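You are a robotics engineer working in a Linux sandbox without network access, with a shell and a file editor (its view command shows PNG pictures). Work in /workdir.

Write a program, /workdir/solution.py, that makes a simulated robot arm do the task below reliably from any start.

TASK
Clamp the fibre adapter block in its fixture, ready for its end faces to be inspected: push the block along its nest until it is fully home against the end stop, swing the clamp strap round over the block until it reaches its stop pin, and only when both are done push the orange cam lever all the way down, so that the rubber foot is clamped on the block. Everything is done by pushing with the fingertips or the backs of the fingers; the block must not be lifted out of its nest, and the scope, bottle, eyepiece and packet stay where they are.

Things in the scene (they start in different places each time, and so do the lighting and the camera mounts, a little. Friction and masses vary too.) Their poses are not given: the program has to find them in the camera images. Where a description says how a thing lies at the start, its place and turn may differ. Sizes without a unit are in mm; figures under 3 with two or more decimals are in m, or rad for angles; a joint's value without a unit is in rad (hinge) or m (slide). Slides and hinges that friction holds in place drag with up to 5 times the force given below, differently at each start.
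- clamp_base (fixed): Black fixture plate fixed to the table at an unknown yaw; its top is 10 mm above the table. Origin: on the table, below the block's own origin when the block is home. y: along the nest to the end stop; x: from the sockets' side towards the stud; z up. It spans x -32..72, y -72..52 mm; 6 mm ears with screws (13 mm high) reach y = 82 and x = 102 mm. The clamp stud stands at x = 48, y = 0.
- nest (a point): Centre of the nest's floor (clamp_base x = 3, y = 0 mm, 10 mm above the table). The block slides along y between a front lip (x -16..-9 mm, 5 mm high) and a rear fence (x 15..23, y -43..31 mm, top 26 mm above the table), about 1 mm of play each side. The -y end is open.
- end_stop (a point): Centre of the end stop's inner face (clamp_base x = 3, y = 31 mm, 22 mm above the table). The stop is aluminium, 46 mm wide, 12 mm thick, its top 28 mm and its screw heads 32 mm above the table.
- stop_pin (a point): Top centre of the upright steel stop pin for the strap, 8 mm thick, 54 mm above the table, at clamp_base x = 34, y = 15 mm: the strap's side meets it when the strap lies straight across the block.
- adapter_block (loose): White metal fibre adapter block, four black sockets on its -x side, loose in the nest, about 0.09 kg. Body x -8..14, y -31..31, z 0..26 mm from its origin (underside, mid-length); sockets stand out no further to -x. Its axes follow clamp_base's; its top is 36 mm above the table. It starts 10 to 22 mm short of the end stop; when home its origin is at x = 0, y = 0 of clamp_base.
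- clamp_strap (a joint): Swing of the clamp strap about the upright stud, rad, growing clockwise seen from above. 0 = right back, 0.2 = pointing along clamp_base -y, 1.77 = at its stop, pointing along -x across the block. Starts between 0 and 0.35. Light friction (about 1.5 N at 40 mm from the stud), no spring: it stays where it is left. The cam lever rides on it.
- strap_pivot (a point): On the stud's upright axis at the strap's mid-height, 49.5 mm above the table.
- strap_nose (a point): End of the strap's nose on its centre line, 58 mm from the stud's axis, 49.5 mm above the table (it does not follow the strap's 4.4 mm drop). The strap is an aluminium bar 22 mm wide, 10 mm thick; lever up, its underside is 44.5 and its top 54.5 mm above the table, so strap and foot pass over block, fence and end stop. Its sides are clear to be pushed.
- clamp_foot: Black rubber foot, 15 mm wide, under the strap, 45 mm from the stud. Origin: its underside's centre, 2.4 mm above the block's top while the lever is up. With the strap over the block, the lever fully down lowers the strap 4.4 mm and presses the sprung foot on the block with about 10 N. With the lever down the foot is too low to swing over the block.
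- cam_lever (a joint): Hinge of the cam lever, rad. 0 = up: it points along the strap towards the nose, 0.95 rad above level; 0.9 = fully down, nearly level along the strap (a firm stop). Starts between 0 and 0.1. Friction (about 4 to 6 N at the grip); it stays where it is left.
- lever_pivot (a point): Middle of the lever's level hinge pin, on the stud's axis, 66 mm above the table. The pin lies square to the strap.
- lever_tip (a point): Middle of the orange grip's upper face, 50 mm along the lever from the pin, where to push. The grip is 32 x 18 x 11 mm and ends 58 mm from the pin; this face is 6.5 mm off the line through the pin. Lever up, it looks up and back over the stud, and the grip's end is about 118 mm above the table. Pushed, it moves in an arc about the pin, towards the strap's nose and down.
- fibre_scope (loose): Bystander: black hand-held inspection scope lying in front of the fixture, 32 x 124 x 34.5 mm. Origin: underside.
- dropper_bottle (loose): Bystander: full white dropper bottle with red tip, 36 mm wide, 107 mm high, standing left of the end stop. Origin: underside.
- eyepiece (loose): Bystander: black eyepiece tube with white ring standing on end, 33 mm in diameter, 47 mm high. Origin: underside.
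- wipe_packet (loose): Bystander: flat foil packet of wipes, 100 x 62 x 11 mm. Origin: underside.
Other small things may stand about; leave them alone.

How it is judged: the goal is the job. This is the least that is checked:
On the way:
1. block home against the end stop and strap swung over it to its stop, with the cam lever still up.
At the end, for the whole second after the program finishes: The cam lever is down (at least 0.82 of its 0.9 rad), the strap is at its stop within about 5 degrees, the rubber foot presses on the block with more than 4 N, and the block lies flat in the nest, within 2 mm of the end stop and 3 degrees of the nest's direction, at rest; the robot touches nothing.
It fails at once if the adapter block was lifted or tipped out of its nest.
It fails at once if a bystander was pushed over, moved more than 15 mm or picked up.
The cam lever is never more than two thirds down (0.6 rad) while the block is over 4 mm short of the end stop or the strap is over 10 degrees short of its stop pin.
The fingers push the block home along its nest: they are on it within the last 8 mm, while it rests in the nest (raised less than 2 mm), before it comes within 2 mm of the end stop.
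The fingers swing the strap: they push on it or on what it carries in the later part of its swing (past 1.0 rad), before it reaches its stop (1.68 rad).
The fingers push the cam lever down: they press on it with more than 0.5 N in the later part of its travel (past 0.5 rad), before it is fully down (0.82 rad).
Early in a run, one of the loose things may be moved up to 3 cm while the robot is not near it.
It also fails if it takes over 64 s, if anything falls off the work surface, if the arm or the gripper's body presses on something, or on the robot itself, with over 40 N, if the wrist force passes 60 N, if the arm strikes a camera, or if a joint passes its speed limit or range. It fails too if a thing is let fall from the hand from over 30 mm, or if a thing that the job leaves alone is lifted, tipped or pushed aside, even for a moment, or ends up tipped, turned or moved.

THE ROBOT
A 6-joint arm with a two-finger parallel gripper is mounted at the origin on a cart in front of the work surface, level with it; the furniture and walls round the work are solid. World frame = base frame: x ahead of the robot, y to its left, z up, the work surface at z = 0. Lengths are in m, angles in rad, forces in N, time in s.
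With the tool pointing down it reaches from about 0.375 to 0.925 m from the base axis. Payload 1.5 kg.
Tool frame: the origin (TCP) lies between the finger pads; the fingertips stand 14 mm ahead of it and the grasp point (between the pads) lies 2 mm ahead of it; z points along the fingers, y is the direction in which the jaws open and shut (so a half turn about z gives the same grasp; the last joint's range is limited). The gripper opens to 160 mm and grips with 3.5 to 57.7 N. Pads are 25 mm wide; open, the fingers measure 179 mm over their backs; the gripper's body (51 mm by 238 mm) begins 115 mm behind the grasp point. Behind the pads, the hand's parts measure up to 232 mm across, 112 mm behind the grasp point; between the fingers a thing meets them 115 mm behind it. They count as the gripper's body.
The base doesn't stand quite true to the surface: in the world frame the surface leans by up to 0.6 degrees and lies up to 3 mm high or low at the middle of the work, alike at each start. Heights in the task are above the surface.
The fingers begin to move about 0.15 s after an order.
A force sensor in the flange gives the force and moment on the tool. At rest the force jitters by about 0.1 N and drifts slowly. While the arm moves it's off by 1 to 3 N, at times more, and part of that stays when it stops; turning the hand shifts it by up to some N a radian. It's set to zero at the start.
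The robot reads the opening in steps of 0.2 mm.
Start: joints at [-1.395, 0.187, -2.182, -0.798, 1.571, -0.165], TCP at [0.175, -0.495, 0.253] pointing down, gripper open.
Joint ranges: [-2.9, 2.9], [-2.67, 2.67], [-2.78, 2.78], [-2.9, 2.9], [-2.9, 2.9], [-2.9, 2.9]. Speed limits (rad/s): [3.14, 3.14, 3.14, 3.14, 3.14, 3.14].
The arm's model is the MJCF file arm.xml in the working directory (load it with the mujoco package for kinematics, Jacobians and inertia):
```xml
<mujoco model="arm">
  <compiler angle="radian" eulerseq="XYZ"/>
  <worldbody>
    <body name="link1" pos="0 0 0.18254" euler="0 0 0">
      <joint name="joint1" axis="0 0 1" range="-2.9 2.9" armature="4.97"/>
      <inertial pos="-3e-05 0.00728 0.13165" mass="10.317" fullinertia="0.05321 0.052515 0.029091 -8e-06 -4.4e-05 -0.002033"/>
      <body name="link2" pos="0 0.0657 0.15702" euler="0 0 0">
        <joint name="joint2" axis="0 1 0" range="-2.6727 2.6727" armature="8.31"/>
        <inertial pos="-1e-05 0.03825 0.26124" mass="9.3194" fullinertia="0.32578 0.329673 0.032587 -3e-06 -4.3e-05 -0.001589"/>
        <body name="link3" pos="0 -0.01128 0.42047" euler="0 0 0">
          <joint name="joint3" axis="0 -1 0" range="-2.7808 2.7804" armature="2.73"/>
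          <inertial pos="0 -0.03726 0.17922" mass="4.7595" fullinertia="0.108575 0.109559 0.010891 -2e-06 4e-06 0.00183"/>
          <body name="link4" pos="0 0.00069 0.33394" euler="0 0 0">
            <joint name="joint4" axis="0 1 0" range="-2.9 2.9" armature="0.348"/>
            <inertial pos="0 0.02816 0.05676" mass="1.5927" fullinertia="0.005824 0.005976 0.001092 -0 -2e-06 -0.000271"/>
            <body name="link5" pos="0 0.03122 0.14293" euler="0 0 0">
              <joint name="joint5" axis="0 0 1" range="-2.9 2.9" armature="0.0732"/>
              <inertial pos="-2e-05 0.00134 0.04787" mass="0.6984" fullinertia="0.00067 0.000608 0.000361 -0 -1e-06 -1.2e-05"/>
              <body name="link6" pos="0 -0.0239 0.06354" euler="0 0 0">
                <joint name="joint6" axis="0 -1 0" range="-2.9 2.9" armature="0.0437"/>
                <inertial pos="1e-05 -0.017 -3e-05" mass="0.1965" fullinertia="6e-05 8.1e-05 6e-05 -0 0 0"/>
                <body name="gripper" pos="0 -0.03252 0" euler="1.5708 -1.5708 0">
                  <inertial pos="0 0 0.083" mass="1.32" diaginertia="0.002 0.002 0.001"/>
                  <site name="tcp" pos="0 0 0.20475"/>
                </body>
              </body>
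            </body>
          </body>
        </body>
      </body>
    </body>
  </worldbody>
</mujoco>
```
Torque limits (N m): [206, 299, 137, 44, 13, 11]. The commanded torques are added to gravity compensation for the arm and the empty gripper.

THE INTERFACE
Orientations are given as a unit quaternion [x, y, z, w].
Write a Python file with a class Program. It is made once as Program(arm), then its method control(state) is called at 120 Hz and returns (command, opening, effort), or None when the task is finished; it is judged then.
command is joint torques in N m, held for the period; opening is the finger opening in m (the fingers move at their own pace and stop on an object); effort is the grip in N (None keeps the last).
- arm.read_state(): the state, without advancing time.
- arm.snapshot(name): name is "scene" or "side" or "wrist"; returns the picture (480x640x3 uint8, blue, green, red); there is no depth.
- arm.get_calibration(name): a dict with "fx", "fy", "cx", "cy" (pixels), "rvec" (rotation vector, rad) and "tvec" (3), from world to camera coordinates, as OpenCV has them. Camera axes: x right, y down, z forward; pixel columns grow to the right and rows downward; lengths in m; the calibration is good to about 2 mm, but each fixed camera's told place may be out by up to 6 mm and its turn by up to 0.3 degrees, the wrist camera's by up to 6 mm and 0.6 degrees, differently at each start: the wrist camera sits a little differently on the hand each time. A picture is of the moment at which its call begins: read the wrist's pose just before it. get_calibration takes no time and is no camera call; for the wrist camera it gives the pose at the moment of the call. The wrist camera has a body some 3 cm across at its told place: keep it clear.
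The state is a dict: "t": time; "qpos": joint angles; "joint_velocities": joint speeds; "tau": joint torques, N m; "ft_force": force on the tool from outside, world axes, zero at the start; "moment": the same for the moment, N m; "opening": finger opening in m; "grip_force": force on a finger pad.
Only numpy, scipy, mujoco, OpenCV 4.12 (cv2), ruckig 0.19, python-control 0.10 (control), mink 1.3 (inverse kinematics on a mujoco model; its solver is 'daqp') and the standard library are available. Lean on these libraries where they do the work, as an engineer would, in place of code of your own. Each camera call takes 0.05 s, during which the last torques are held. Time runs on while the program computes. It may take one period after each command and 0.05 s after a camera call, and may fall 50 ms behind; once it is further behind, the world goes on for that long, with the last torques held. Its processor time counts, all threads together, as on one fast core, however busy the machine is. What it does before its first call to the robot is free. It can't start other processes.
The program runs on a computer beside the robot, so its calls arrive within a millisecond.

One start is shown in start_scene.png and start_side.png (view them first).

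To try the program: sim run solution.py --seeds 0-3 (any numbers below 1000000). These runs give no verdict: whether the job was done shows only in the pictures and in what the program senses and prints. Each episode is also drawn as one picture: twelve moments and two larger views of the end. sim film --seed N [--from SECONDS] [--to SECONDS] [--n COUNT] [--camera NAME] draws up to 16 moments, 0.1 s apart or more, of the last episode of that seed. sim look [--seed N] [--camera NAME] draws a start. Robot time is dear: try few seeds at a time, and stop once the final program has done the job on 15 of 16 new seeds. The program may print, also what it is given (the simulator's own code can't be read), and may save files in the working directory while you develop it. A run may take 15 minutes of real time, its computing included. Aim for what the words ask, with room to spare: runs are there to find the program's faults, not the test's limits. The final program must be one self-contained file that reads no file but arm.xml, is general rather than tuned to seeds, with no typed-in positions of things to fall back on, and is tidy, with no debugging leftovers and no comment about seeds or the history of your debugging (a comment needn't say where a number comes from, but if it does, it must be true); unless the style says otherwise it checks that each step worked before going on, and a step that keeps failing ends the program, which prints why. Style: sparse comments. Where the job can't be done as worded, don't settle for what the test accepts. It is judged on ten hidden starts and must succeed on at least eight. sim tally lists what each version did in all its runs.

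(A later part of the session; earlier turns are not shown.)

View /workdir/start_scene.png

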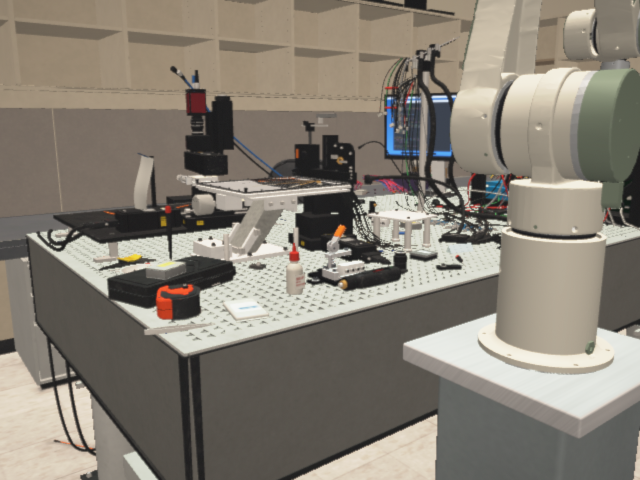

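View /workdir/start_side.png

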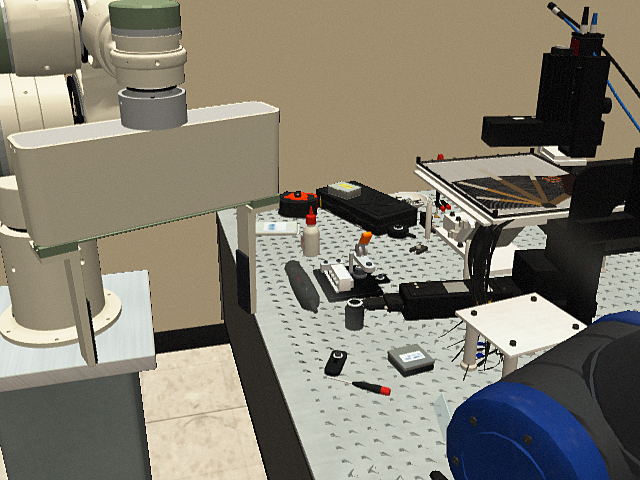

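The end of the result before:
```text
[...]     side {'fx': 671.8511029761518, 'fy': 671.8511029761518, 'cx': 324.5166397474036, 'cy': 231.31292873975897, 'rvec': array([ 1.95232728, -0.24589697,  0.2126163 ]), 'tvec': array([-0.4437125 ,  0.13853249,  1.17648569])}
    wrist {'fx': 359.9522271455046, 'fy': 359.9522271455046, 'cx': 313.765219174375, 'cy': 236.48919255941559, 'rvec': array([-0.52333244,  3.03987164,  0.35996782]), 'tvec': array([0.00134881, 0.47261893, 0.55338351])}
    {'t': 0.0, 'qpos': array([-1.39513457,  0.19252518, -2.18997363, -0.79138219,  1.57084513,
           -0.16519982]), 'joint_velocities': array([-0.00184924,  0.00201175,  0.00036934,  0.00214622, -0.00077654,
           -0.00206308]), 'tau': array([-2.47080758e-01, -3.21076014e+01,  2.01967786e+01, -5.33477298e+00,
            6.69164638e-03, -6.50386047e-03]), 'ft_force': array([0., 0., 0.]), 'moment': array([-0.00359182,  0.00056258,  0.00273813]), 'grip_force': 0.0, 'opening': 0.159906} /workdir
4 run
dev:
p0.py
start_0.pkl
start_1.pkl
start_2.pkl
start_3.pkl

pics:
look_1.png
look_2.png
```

```bash
cd /workdir; cat > dev/a0.py <<'E'
import numpy as np, cv2, pickle, mujoco
np.set_printoptions(precision=4,suppress=True)
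m=mujoco.MjModel.from_xml_path('arm.xml'); d=mujoco.MjData(m)
rows=[]
for i in range(4):
    D=pickle.load(open(f'dev/start_{i}.pkl','rb'))
    d.qpos[:]=D['st']['qpos']; mujoco.mj_forward(m,d)
    p=d.site_xpos[0].copy(); R=d.site_xmat[0].reshape(3,3).copy()
    c=D['wrist'][0]; Rc=cv2.Rodrigues(c['rvec'])[0]; C=-Rc.T@c['tvec']
    if i==0: print(p,R,'cam in tool',R.T@(C-p),R.T@Rc.T,sep='\n')
    A=np.zeros((3,3));b=np.zeros(3);row=[]
    for n in ['scene','side']:
        c,im=D[n]; Rc=cv2.Rodrigues(c['rvec'])[0]; C=-Rc.T@c['tvec']
        hsv=cv2.cvtColor(im,cv2.COLOR_BGR2HSV)
        mk=cv2.inRange(hsv,(8,150,130),(22,255,255))
        k,l,s,ce=cv2.connectedComponentsWithStats(mk)
        print(n,C,[(ce[j].round(),s[j,4]) for j in range(1,k) if s[j,4]>12])
        P=Rc@np.array([.58,0,.05])+c['tvec'];u=int(c['fx']*P[0]/P[2]+c['cx']);v=int(c['fy']*P[1]/P[2]+c['cy'])
        row.append(cv2.resize(im[v-60:v+60,u-100:u+100],None,fx=3.5,fy=3.5,interpolation=cv2.INTER_CUBIC))
    rows.append(np.hstack(row))
cv2.imwrite('dev/o.png',np.vstack(rows))
E
python dev/a0.py
```

View /workdir/dev/o.png

```text
[ 0.1744 -0.4885  0.2447]
[[ 0.3343 -0.9425 -0.0035]
 [-0.9423 -0.3343  0.02  ]
 [-0.02   -0.0034 -0.9998]]
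cam in tool
[ 0.0662  0.0009 -0.1848]
[[-0.0003 -0.977  -0.2134]
 [ 1.     -0.0002 -0.0004]
 [ 0.0004 -0.2134  0.977 ]]
scene [-0.4575  0.7819  0.3329] [(array([306., 144.]), np.int32(23)), (array([348., 151.]), np.int32(13)), (array([172., 212.]), np.int32(41)), (array([209., 214.]), np.int32(23)), (array([319., 225.]), np.int32(94)), (array([293., 281.]), np.int32(28))]
side [ 0.1466 -1.1033  0.5997] [(array([525., 194.]), np.int32(147)), (array([367., 215.]), np.int32(42))]
scene [-0.4737  0.7635  0.3301] [(array([632.,  97.]), np.int32(29)), (array([286., 147.]), np.int32(17)), (array([190., 219.]), np.int32(15)), (array([152., 220.]), np.int32(13)), (array([288., 227.]), np.int32(68)), (array([118., 256.]), np.int32(18))]
side [ 0.1292 -1.1083  0.5764] [(array([522., 199.]), np.int32(146)), (array([364., 221.]), np.int32(95))]
scene [-0.4689  0.7749  0.343 ] [(array([337., 228.]), np.int32(87))]
side [ 0.1287 -1.1108  0.5914] [(array([521., 206.]), np.int32(157)), (array([366., 235.]), np.int32(47))]
scene [-0.4784  0.7632  0.3386] [(array([635., 108.]), np.int32(25)), (array([291., 144.]), np.int32(25)), (array([102., 202.]), np.int32(13)), (array([275., 230.]), np.int32(75)), (array([119., 248.]), np.int32(24)), (array([238., 287.]), np.int32(17))]
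side [ 0.1517 -1.1084  0.5948] [(array([517., 209.]), np.int32(158)), (array([297., 210.]), np.int32(14)), (array([306., 211.]), np.int32(14)), (array([350., 224.]), np.int32(82))]
```

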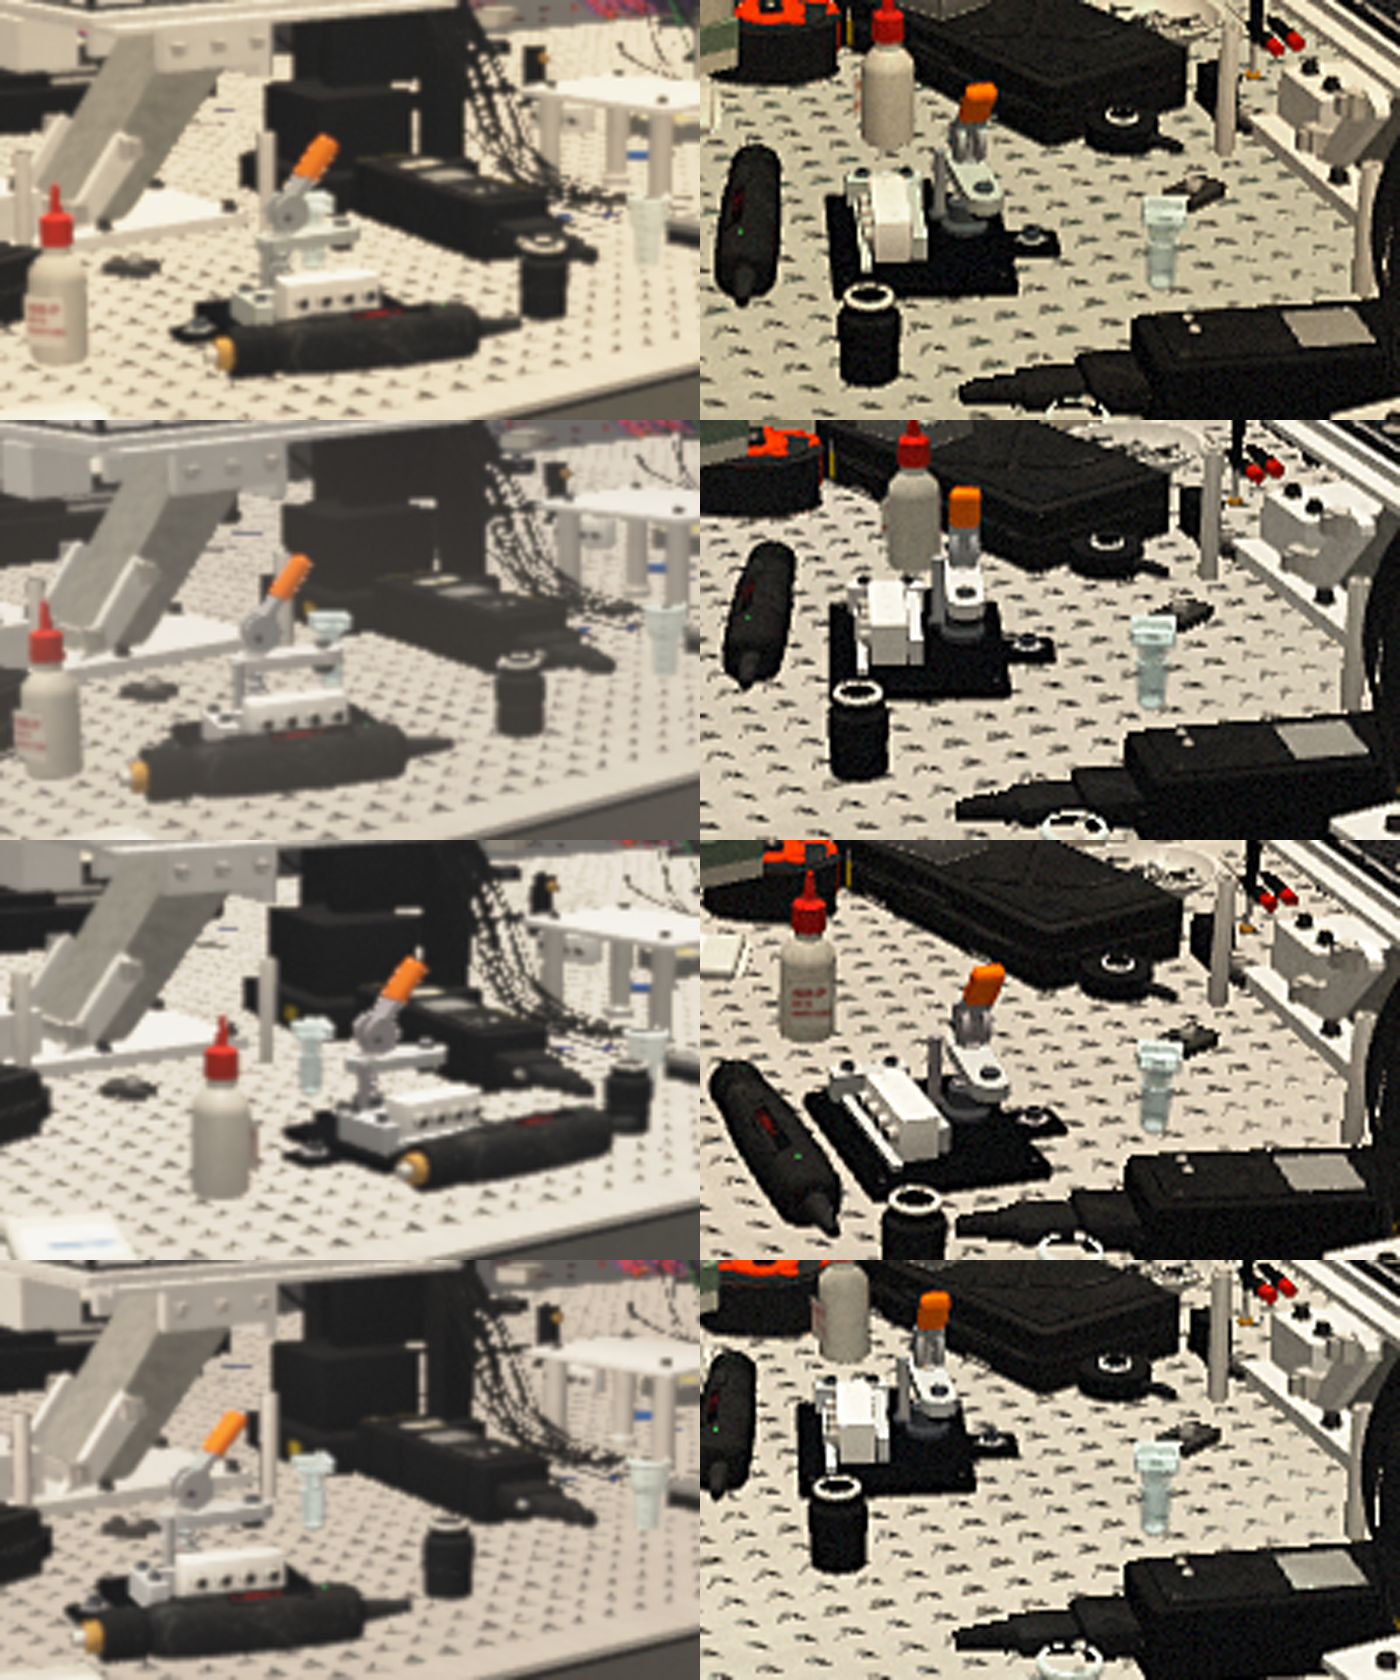

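```bash
cd /workdir; cat > dev/base.py <<'E'
import numpy as np, cv2, pickle, os, time, mujoco
from scipy.spatial.transform import Rotation as Rot
DT=1/120
def down(yaw):
    c,s=np.cos(yaw),np.sin(yaw)
    return np.array([[c,s,0],[s,-c,0],[0,0,-1.]])
class Base:
    def __init__(s, arm):
        s.arm=arm; s.m=mujoco.MjModel.from_xml_path('arm.xml'); s.d=mujoco.MjData(s.m); s.m.opt.gravity[:]=0
        s.gen=None; s.I=np.zeros(6); s.open=.16; s.log=[]; s.views=[]
    def fk(s,q):
        s.d.qpos[:]=q; mujoco.mj_kinematics(s.m,s.d); mujoco.mj_comPos(s.m,s.d)
        J=np.zeros((6,6)); mujoco.mj_jacSite(s.m,s.d,J[:3],J[3:],0)
        return s.d.site_xpos[0].copy(), s.d.site_xmat[0].reshape(3,3).copy(), J
    def ik(s,p,R,q,n=3):
        q=q.copy()
        for _ in range(n):
            p0,R0,J=s.fk(q); q+=np.linalg.solve(J,np.r_[p-p0,cv2.Rodrigues(R@R0.T)[0].ravel()])
        return q
    def move(s,p,R,T):
        p0,R0,_=s.fk(s.q); w=cv2.Rodrigues(R@R0.T)[0].ravel(); t0=s.st['t']
        while True:
            u=min(1,(s.st['t']-t0)/T); k=u**3*(10-15*u+6*u*u)
            s.q=s.ik(p0+k*(np.array(p)-p0),cv2.Rodrigues(w*k)[0]@R0,s.q,2)
            yield
            if u>=1: return
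    def wait(s,T):
        t0=s.st['t']
        while s.st['t']-t0<T: yield
    def snap(s,names=('wrist',)):
        for n in names:
            st=s.arm.read_state(); c=s.arm.get_calibration(n); im=s.arm.snapshot(n)
            s.views.append(dict(name=n,st=st,cal=c,im=im,pose=s.fk(st['qpos'])[:2]))
            yield from s.wait(.1)
    def control(s,st):
        s.st=st
        if s.gen is None:
            s.q=st['qpos'].copy(); s.qp=s.q.copy(); s.vp=np.zeros(6); s.gen=s.run(); s.tp=st['t']-DT
        try: next(s.gen)
        except StopIteration:
            n=len([f for f in os.listdir('dev') if f.startswith(s.tag+'_')])
            pickle.dump(dict(log=s.log,views=s.views),open(f'dev/{s.tag}_{n}.pkl','wb')); return None
        dt=max(st['t']-s.tp,DT); s.tp=st['t']
        v=(s.q-s.qp)/dt; a=np.clip((v-s.vp)/dt,-10,10); s.qp=s.q.copy(); s.vp=v
        s.d.qpos[:]=st['qpos']; s.d.qvel[:]=st['joint_velocities']; mujoco.mj_forward(s.m,s.d)
        M=np.zeros((6,6)); mujoco.mj_fullM(s.m,M,s.d.qM) if hasattr(s.d,'qM') else mujoco.mj_fullM(s.m,s.d,M)
        e=s.q-st['qpos']; w=30.
        s.I+=M@(w*w*e)*4*DT
        tau=M@(a+w*w*e+2*.8*w*(v-st['joint_velocities']))+s.d.qfrc_bias+s.I
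        s.log.append(np.r_[st['t'],s.q,st['qpos'],st['joint_velocities'],tau,st['ft_force'],s.I,s.fk(s.q)[0],s.fk(st['qpos'])[0]])
        return tau,s.open,None
E
cat dev/base.py > dev/p1.py; cat >> dev/p1.py <<'E'
class Program(Base):
    tag='v1'
    def run(s):
        yield from s.snap(('scene','side'))
        yield from s.move([.42,-.25,.32],down(-.5),1.8)
        yield from s.move([.52,0,.30],down(0),1.5)
        yield from s.wait(.3); yield from s.snap(('wrist','scene','side'))
        yield from s.move([.54,0,.17],down(0),1.2)
        s.open=0
        yield from s.wait(.1); yield from s.snap()
        yield from s.wait(2); yield from s.snap(('wrist','scene','side'))
E
python -c "import mujoco;print(mujoco.__version__, mujoco.mj_fullM.__doc__)"; sim run dev/p1.py --seeds 0
cat > dev/sheet.py <<'E'
import pickle,sys,cv2,numpy as np
D=pickle.load(open(sys.argv[1],'rb')); idx=[int(a) for a in sys.argv[2:]] or range(len(D['views']))
ims=[D['views'][i]['im'] for i in idx]
while len(ims)%3: ims.append(ims[0]*0)
cv2.imwrite('dev/o.png',np.vstack([np.hstack(ims[i:i+3]) for i in range(0,len(ims),3)]))
E
python dev/sheet.py dev/v1_0.pkl 2 3 4 5 6 7 8
```

View /workdir/dev/o.png

```text
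3.10.0 mj_fullM(m: mujoco._structs.MjModel, d: mujoco._structs.MjData, dst: typing.Annotated[numpy.typing.NDArray[numpy.float64], "[m, n]", "flags.writeable", "flags.c_contiguous"]) -> None

Convert sparse inertia matrix into full (i.e. dense) matrix.

seed 0: stopped at 0.05 s: the program stopped with an error, or used up its computing time (0.05 s)
  peaks (forces smoothed over 0.04 s; joint_speed as a share of its limit): {'wrist_N': 0.04, 'joint_speed': 0.0}
  printed:
    Traceback (most recent call last):
      File "/workdir/dev/p1.py", line 46, in control
        M=np.zeros((6,6)); mujoco.mj_fullM(s.m,M,s.d.qM) if hasattr(s.d,'qM') else mujoco.mj_fullM(s.m,s.d,M)
                           ~~~~~~~~~~~~~~~^^^^^^^^^^^^^^
    TypeError: mj_fullM(): incompatible function arguments. The following argument types are supported:
        1. (m: mujoco._structs.MjModel, d: mujoco._structs.MjData, dst: typing.Annotated[numpy.typing.NDArray[numpy.float64], "[m, n]", "flags.writeable", "flags.c_contiguous"]) -> None
    
    Invoked with: <mujoco._structs.MjModel object at 0x7fb9d45843b0>, array([[0., 0., 0., 0., 0., 0.],
           [0., 0., 0., 0., 0., 0.],
           [0., 0., 0., 0., 0., 0.],
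           [0., 0., 0., 0., 0., 0.],
           [0., 0., 0., 0., 0., 0.],
           [0., 0., 0., 0., 0., 0.]]), array([ 6.24907163e+00,  1.08321563e+01, -3.12131790e-01,  3.88971296e+00,
           -6.00780348e-01, -1.05182720e-01,  4.77895858e-01, -3.01283781e-01,
            2.60780931e-01,  1.74395026e-02,  1.01609038e-01, -2.49646590e-07,
           -8.52250843e-07,  1.19051130e-06,  9.81888854e-02,  4.47810002e-02,
            2.60871196e-07, -5.39190457e-08,  3.78391138e-07,  1.87338765e-07,
           -1.07769467e-03])
1 run
Traceback (most recent call last):
  File "/workdir/dev/sheet.py", line 2, in <module>
    D=pickle.load(open(sys.argv[1],'rb')); idx=[int(a) for a in sys.argv[2:]] or range(len(D['views']))
                  ~~~~^^^^^^^^^^^^^^^^^^
FileNotFoundError: [Errno 2] No such file or directory: 'dev/v1_0.pkl'
```

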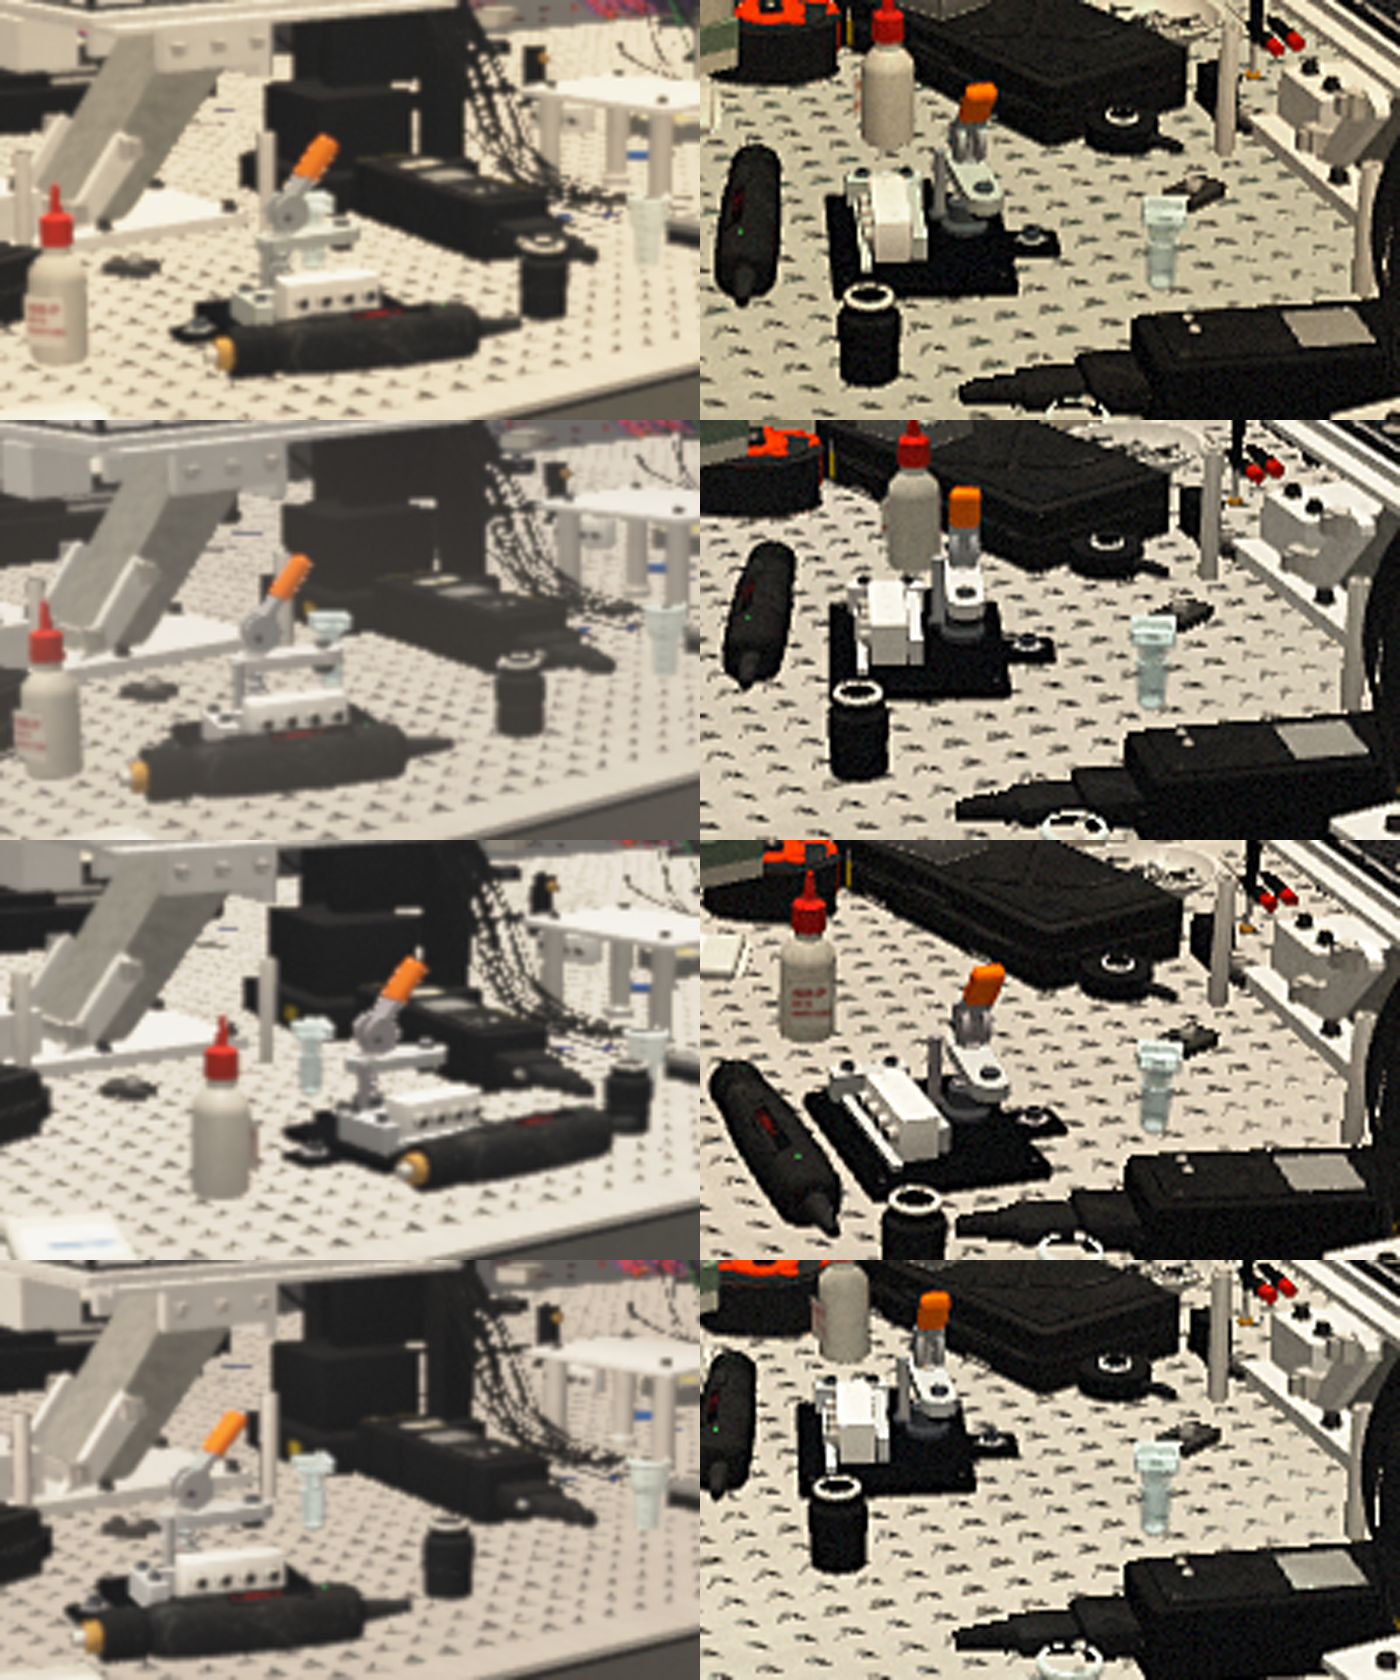

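```bash
cd /workdir; sed -i "s/mujoco.mj_fullM(s.m,M,s.d.qM) if hasattr(s.d,'qM') else //" dev/base.py dev/p1.py; sim run dev/p1.py --seeds 0 && python dev/sheet.py dev/v1_0.pkl 2 3 4 5 6 7 8
cat > dev/trk.py <<'E'
import pickle,sys,numpy as np
np.set_printoptions(precision=2,suppress=True,linewidth=200)
L=np.array(pickle.load(open(sys.argv[1],'rb'))['log'])
for r in L[::int(sys.argv[2])]: print('%.2f'%r[0],'e mrad',(r[1:7]-r[7:13])*1e3,'tau',r[19:25],'F',r[25:28],'e mm',(r[34:37]-r[37:40])*1e3)
E
python dev/trk.py dev/v1_0.pkl 20
```

```text
seed 0: ran (9.17 s)
  peaks (forces smoothed over 0.04 s; joint_speed as a share of its limit): {'wrist_N': 1.73, 'joint_speed': 0.24}
seed 0 drawn, picture: /workdir/pics/film_6_0.png
1 run
0.00 e mrad [0. 0. 0. 0. 0. 0.] tau [-0.6   0.52  0.69 -0.01  0.01  0.  ] F [0. 0. 0.] e mm [0. 0. 0.]
0.27 e mrad [ 0.25 -0.23 -0.09  0.01 -0.   -0.1 ] tau [ 5.97 -6.2  -1.6   0.1   0.09 -0.02] F [-0.09 -0.19 -0.08] e mm [0.12 0.07 0.08]
0.43 e mrad [ 0.47 -0.32 -0.41  1.28  0.35 -2.7 ] tau [  9.42 -11.05  -3.26   0.79   0.19  -0.19] F [-1.21 -1.13 -0.11] e mm [ 0.23  0.61 -0.27]
0.60 e mrad [ 0.35 -0.09 -0.17  0.63  0.66 -1.73] tau [ 9.48 -9.16 -1.43  0.68  0.23 -0.16] F [-2.55 -1.05 -0.51] e mm [ 0.28  0.34 -0.15]
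0.77 e mrad [ 0.16  0.16  0.05  0.43  0.22 -0.74] tau [ 13.22 -11.6   -1.8    0.89   0.26  -0.17] F [-4.8  -0.64  1.73] e mm [ 0.1   0.15 -0.15]
0.93 e mrad [ 0.06  0.15  0.09  0.22  0.09 -0.22] tau [ 9.36 -3.62  0.16  0.7   0.23 -0.14] F [-3.88 -0.9  -2.23] e mm [ 0.04  0.05 -0.08]
1.10 e mrad [ 0.07  0.22  0.77  0.65 -0.03  0.03] tau [ 1.99  4.75  5.    0.72  0.1  -0.13] F [-4.38 -0.1  -0.73] e mm [ 0.11 -0.14  0.12]
1.27 e mrad [-0.17  0.16  0.34  0.55 -0.45  0.11] tau [ 4.48  4.8   3.26  0.76  0.09 -0.13] F [-6.11  0.3  -0.11] e mm [-0.15 -0.13 -0.03]
1.43 e mrad [-0.21  0.06  0.03  0.18 -0.98  0.47] tau [-1.81  1.29  1.11  0.6  -0.11 -0.11] F [-5.94 -1.42 -0.49] e mm [-0.28 -0.22 -0.05]
1.60 e mrad [-0.18  0.64 -0.21 -0.02 -1.57  0.36] tau [-6.99  4.76 -0.25  0.76 -0.3  -0.11] F [-6.83  0.86  0.17] e mm [-0.41 -0.29 -0.4 ]
1.77 e mrad [-0.1   0.31 -0.1  -0.13 -1.19 -0.25] tau [-2.54  4.19  0.19  0.61 -0.24 -0.13] F [-7.61  0.4  -1.27] e mm [-0.24 -0.26 -0.17]
1.93 e mrad [ 0.02  0.12  0.04 -0.15 -0.44 -0.55] tau [ 2.03  3.56  1.33  0.68 -0.17 -0.15] F [-7.41 -0.89 -0.56] e mm [-0.03 -0.11 -0.01]
2.10 e mrad [ 0.31 -0.17 -0.27 -0.25  0.12 -0.02] tau [ 6.89 -2.72 -1.26  0.54 -0.09 -0.13] F [-8.63 -1.68 -0.83] e mm [0.06 0.19 0.  ]
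2.27 e mrad [ 0.19 -0.47 -0.83 -2.6   0.24  1.12] tau [13.69 -3.79 -3.07 -0.84  0.05 -0.05] F [-9.38 -2.02  0.04] e mm [ 0.34 -0.08  0.36]
2.43 e mrad [ 0.11 -0.09 -0.42 -1.7   0.25  4.8 ] tau [12.12 -3.11 -1.3  -0.81  0.03  0.17] F [-8.86 -2.45 -1.34] e mm [ 0.27 -0.06  0.19]
2.60 e mrad [ 0.03  0.77 -0.04 -0.89  0.05  2.71] tau [ 6.22 11.25 -1.14 -0.55 -0.03  0.15] F [-10.56  -4.26  -0.72] e mm [ 0.18 -0.08 -0.2 ]
2.77 e mrad [-0.15  0.36  1.03  0.14 -0.21  1.19] tau [ 7.49 10.03  4.56 -0.74 -0.06  0.15] F [-9.09 -0.85 -2.29] e mm [ 0.34 -0.3   0.29]
2.93 e mrad [-0.19  0.05  0.45  0.25 -0.35  0.42] tau [-1.19  6.93  2.64 -0.47 -0.19  0.14] F [-10.44  -2.54  -0.08] e mm [ 0.09 -0.22  0.14]
3.10 e mrad [-0.25 -0.06 -0.    0.24 -0.29  0.15] tau [-5.69 -0.17  0.88 -0.54 -0.31  0.13] F [-10.28  -2.64   0.3 ] e mm [-0.09 -0.18 -0.02]
3.27 e mrad [-0.04 -0.   -0.11  0.07 -0.04  0.03] tau [-3.72 -0.34  0.36 -0.53 -0.27  0.14] F [-11.36  -4.43   0.41] e mm [-0.07 -0.02 -0.07]
3.43 e mrad [-0.02  0.17  0.05  0.02  0.23 -0.03] tau [-0.48  0.69  1.46 -0.64 -0.18  0.14] F [-12.46  -5.01  -0.43] e mm [ 0.02  0.05 -0.07]
3.60 e mrad [-0.05  0.03  0.06 -0.    0.38 -0.11] tau [ 3.46  4.67  1.66 -0.56 -0.09  0.13] F [-12.88  -4.92  -0.84] e mm [0.05 0.07 0.02]
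3.77 e mrad [-0.04 -0.   -0.    0.09  0.46 -0.11] tau [ 3.65  3.15  1.65 -0.62 -0.05  0.12] F [-12.55  -5.27  -0.83] e mm [-0.01  0.1  -0.02]
4.03 e mrad [-0.03 -0.02 -0.04  0.12  0.45 -0.11] tau [ 2.8   2.05  1.18 -0.56 -0.03  0.13] F [-12.7   -5.21  -0.6 ] e mm [-0.03  0.11 -0.03]
4.25 e mrad [-0.08  0.35 -1.09 -0.76  0.43 -0.07] tau [ 2.88 11.25 -5.01 -0.95 -0.03  0.13] F [-12.05  -5.54   0.5 ] e mm [-0.29  0.12 -0.54]
4.42 e mrad [ 0.03  0.13 -0.68 -0.94  0.44  0.38] tau [ 2.67 20.94 -6.53 -1.03  0.02  0.15] F [-13.03  -4.55   0.47] e mm [-0.06  0.14 -0.19]
4.58 e mrad [ 0.03 -0.07 -0.14 -0.48  0.44  0.09] tau [ 2.67 14.58 -3.15 -1.03  0.05  0.14] F [-11.9   -5.41  -0.01] e mm [0.08 0.12 0.07]
4.75 e mrad [-0.01 -0.26  0.08 -0.15  0.42  0.  ] tau [ 3.62  0.01 -0.49 -0.8   0.09  0.14] F [-12.65  -6.54   0.25] e mm [0.12 0.09 0.2 ]
4.92 e mrad [-0.   -0.22  0.04  0.14  0.48 -0.05] tau [ 2.96  0.35 -0.52 -0.6   0.1   0.13] F [-11.34  -5.15  -0.43] e mm [0.04 0.12 0.11]
5.08 e mrad [ 0.03 -0.21  0.07  0.37  0.45  0.03] tau [  2.94 -10.87   0.04  -0.44   0.11   0.14] F [-12.05  -5.3   -1.78] e mm [-0.01  0.13  0.06]
5.25 e mrad [-0.1   0.17  0.17  0.2   0.42 -0.04] tau [ 4.42 -6.46 -1.   -0.51  0.16  0.13] F [-12.31  -6.08  -0.53] e mm [ 0.03  0.05 -0.07]
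5.42 e mrad [-0.18  0.22 -0.04  0.24  0.42 -0.02] tau [ 2.31  4.82 -2.23 -0.49  0.16  0.14] F [-12.11  -5.05  -0.34] e mm [-0.1   0.03 -0.18]
5.63 e mrad [-0.14 -0.05  0.16  0.12  0.32 -0.02] tau [ 1.64  3.47 -0.87 -0.6   0.16  0.13] F [-12.43  -5.22  -0.35] e mm [ 0.08 -0.01  0.06]
5.80 e mrad [-0.15 -0.08  0.15  0.15  0.29 -0.02] tau [ 1.04  3.85 -0.58 -0.45  0.17  0.14] F [-12.13  -5.28  -0.51] e mm [ 0.07 -0.02  0.07]
5.97 e mrad [-0.15 -0.08  0.14  0.16  0.16 -0.02] tau [ 1.3   1.23 -0.5  -0.51  0.18  0.13] F [-12.09  -5.54  -0.21] e mm [ 0.05 -0.05  0.06]
6.13 e mrad [-0.15 -0.08  0.13  0.16  0.17 -0.02] tau [ 0.33  0.24  0.35 -0.53  0.17  0.13] F [-12.14  -5.38  -0.42] e mm [ 0.05 -0.04  0.05]
6.30 e mrad [-0.15 -0.08  0.13  0.17  0.15 -0.02] tau [-1.94  1.11 -0.   -0.48  0.15  0.12] F [-12.15  -5.38  -0.41] e mm [ 0.05 -0.05  0.06]
6.47 e mrad [-0.15 -0.08  0.14  0.17  0.12 -0.02] tau [-0.72  0.33 -0.1  -0.45  0.18  0.13] F [-12.09  -5.28  -0.27] e mm [ 0.05 -0.06  0.06]
6.63 e mrad [-0.15 -0.08  0.14  0.17  0.12 -0.02] tau [-2.7   0.61  0.22 -0.43  0.13  0.13] F [-12.05  -5.16  -0.32] e mm [ 0.05 -0.06  0.06]
6.80 e mrad [-0.15 -0.08  0.13  0.17  0.12 -0.02] tau [-1.72 -0.42  0.4  -0.39  0.16  0.12] F [-12.    -5.19  -0.2 ] e mm [ 0.05 -0.06  0.05]
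6.97 e mrad [-0.1  -0.07  0.13  0.17  0.13 -0.02] tau [-3.24 -1.06  1.2  -0.47  0.16  0.13] F [-12.23  -5.38  -0.45] e mm [ 0.05 -0.03  0.05]
7.13 e mrad [-0.08 -0.07  0.14  0.16  0.08 -0.02] tau [-2.53 -0.63  2.12 -0.45  0.18  0.12] F [-12.2   -5.25  -0.52] e mm [ 0.05 -0.03  0.05]
7.30 e mrad [-0.04 -0.07  0.11  0.17  0.02 -0.03] tau [-3.17 -2.6   1.23 -0.38  0.14  0.13] F [-11.96  -5.15  -0.49] e mm [ 0.03 -0.02  0.04]
7.47 e mrad [ 0.01 -0.07  0.08  0.15  0.02 -0.03] tau [-3.82 -1.75  1.07 -0.32  0.14  0.12] F [-11.98  -5.42  -0.55] e mm [0.02 0.01 0.03]
7.73 e mrad [ 0.03 -0.06  0.03  0.17  0.02 -0.02] tau [-2.7  -1.73  1.56 -0.24  0.14  0.13] F [-11.65  -4.95  -0.4 ] e mm [-0.02  0.02  0.01]
```

View /workdir/dev/o.png

View /workdir/pics/film_6_0.png

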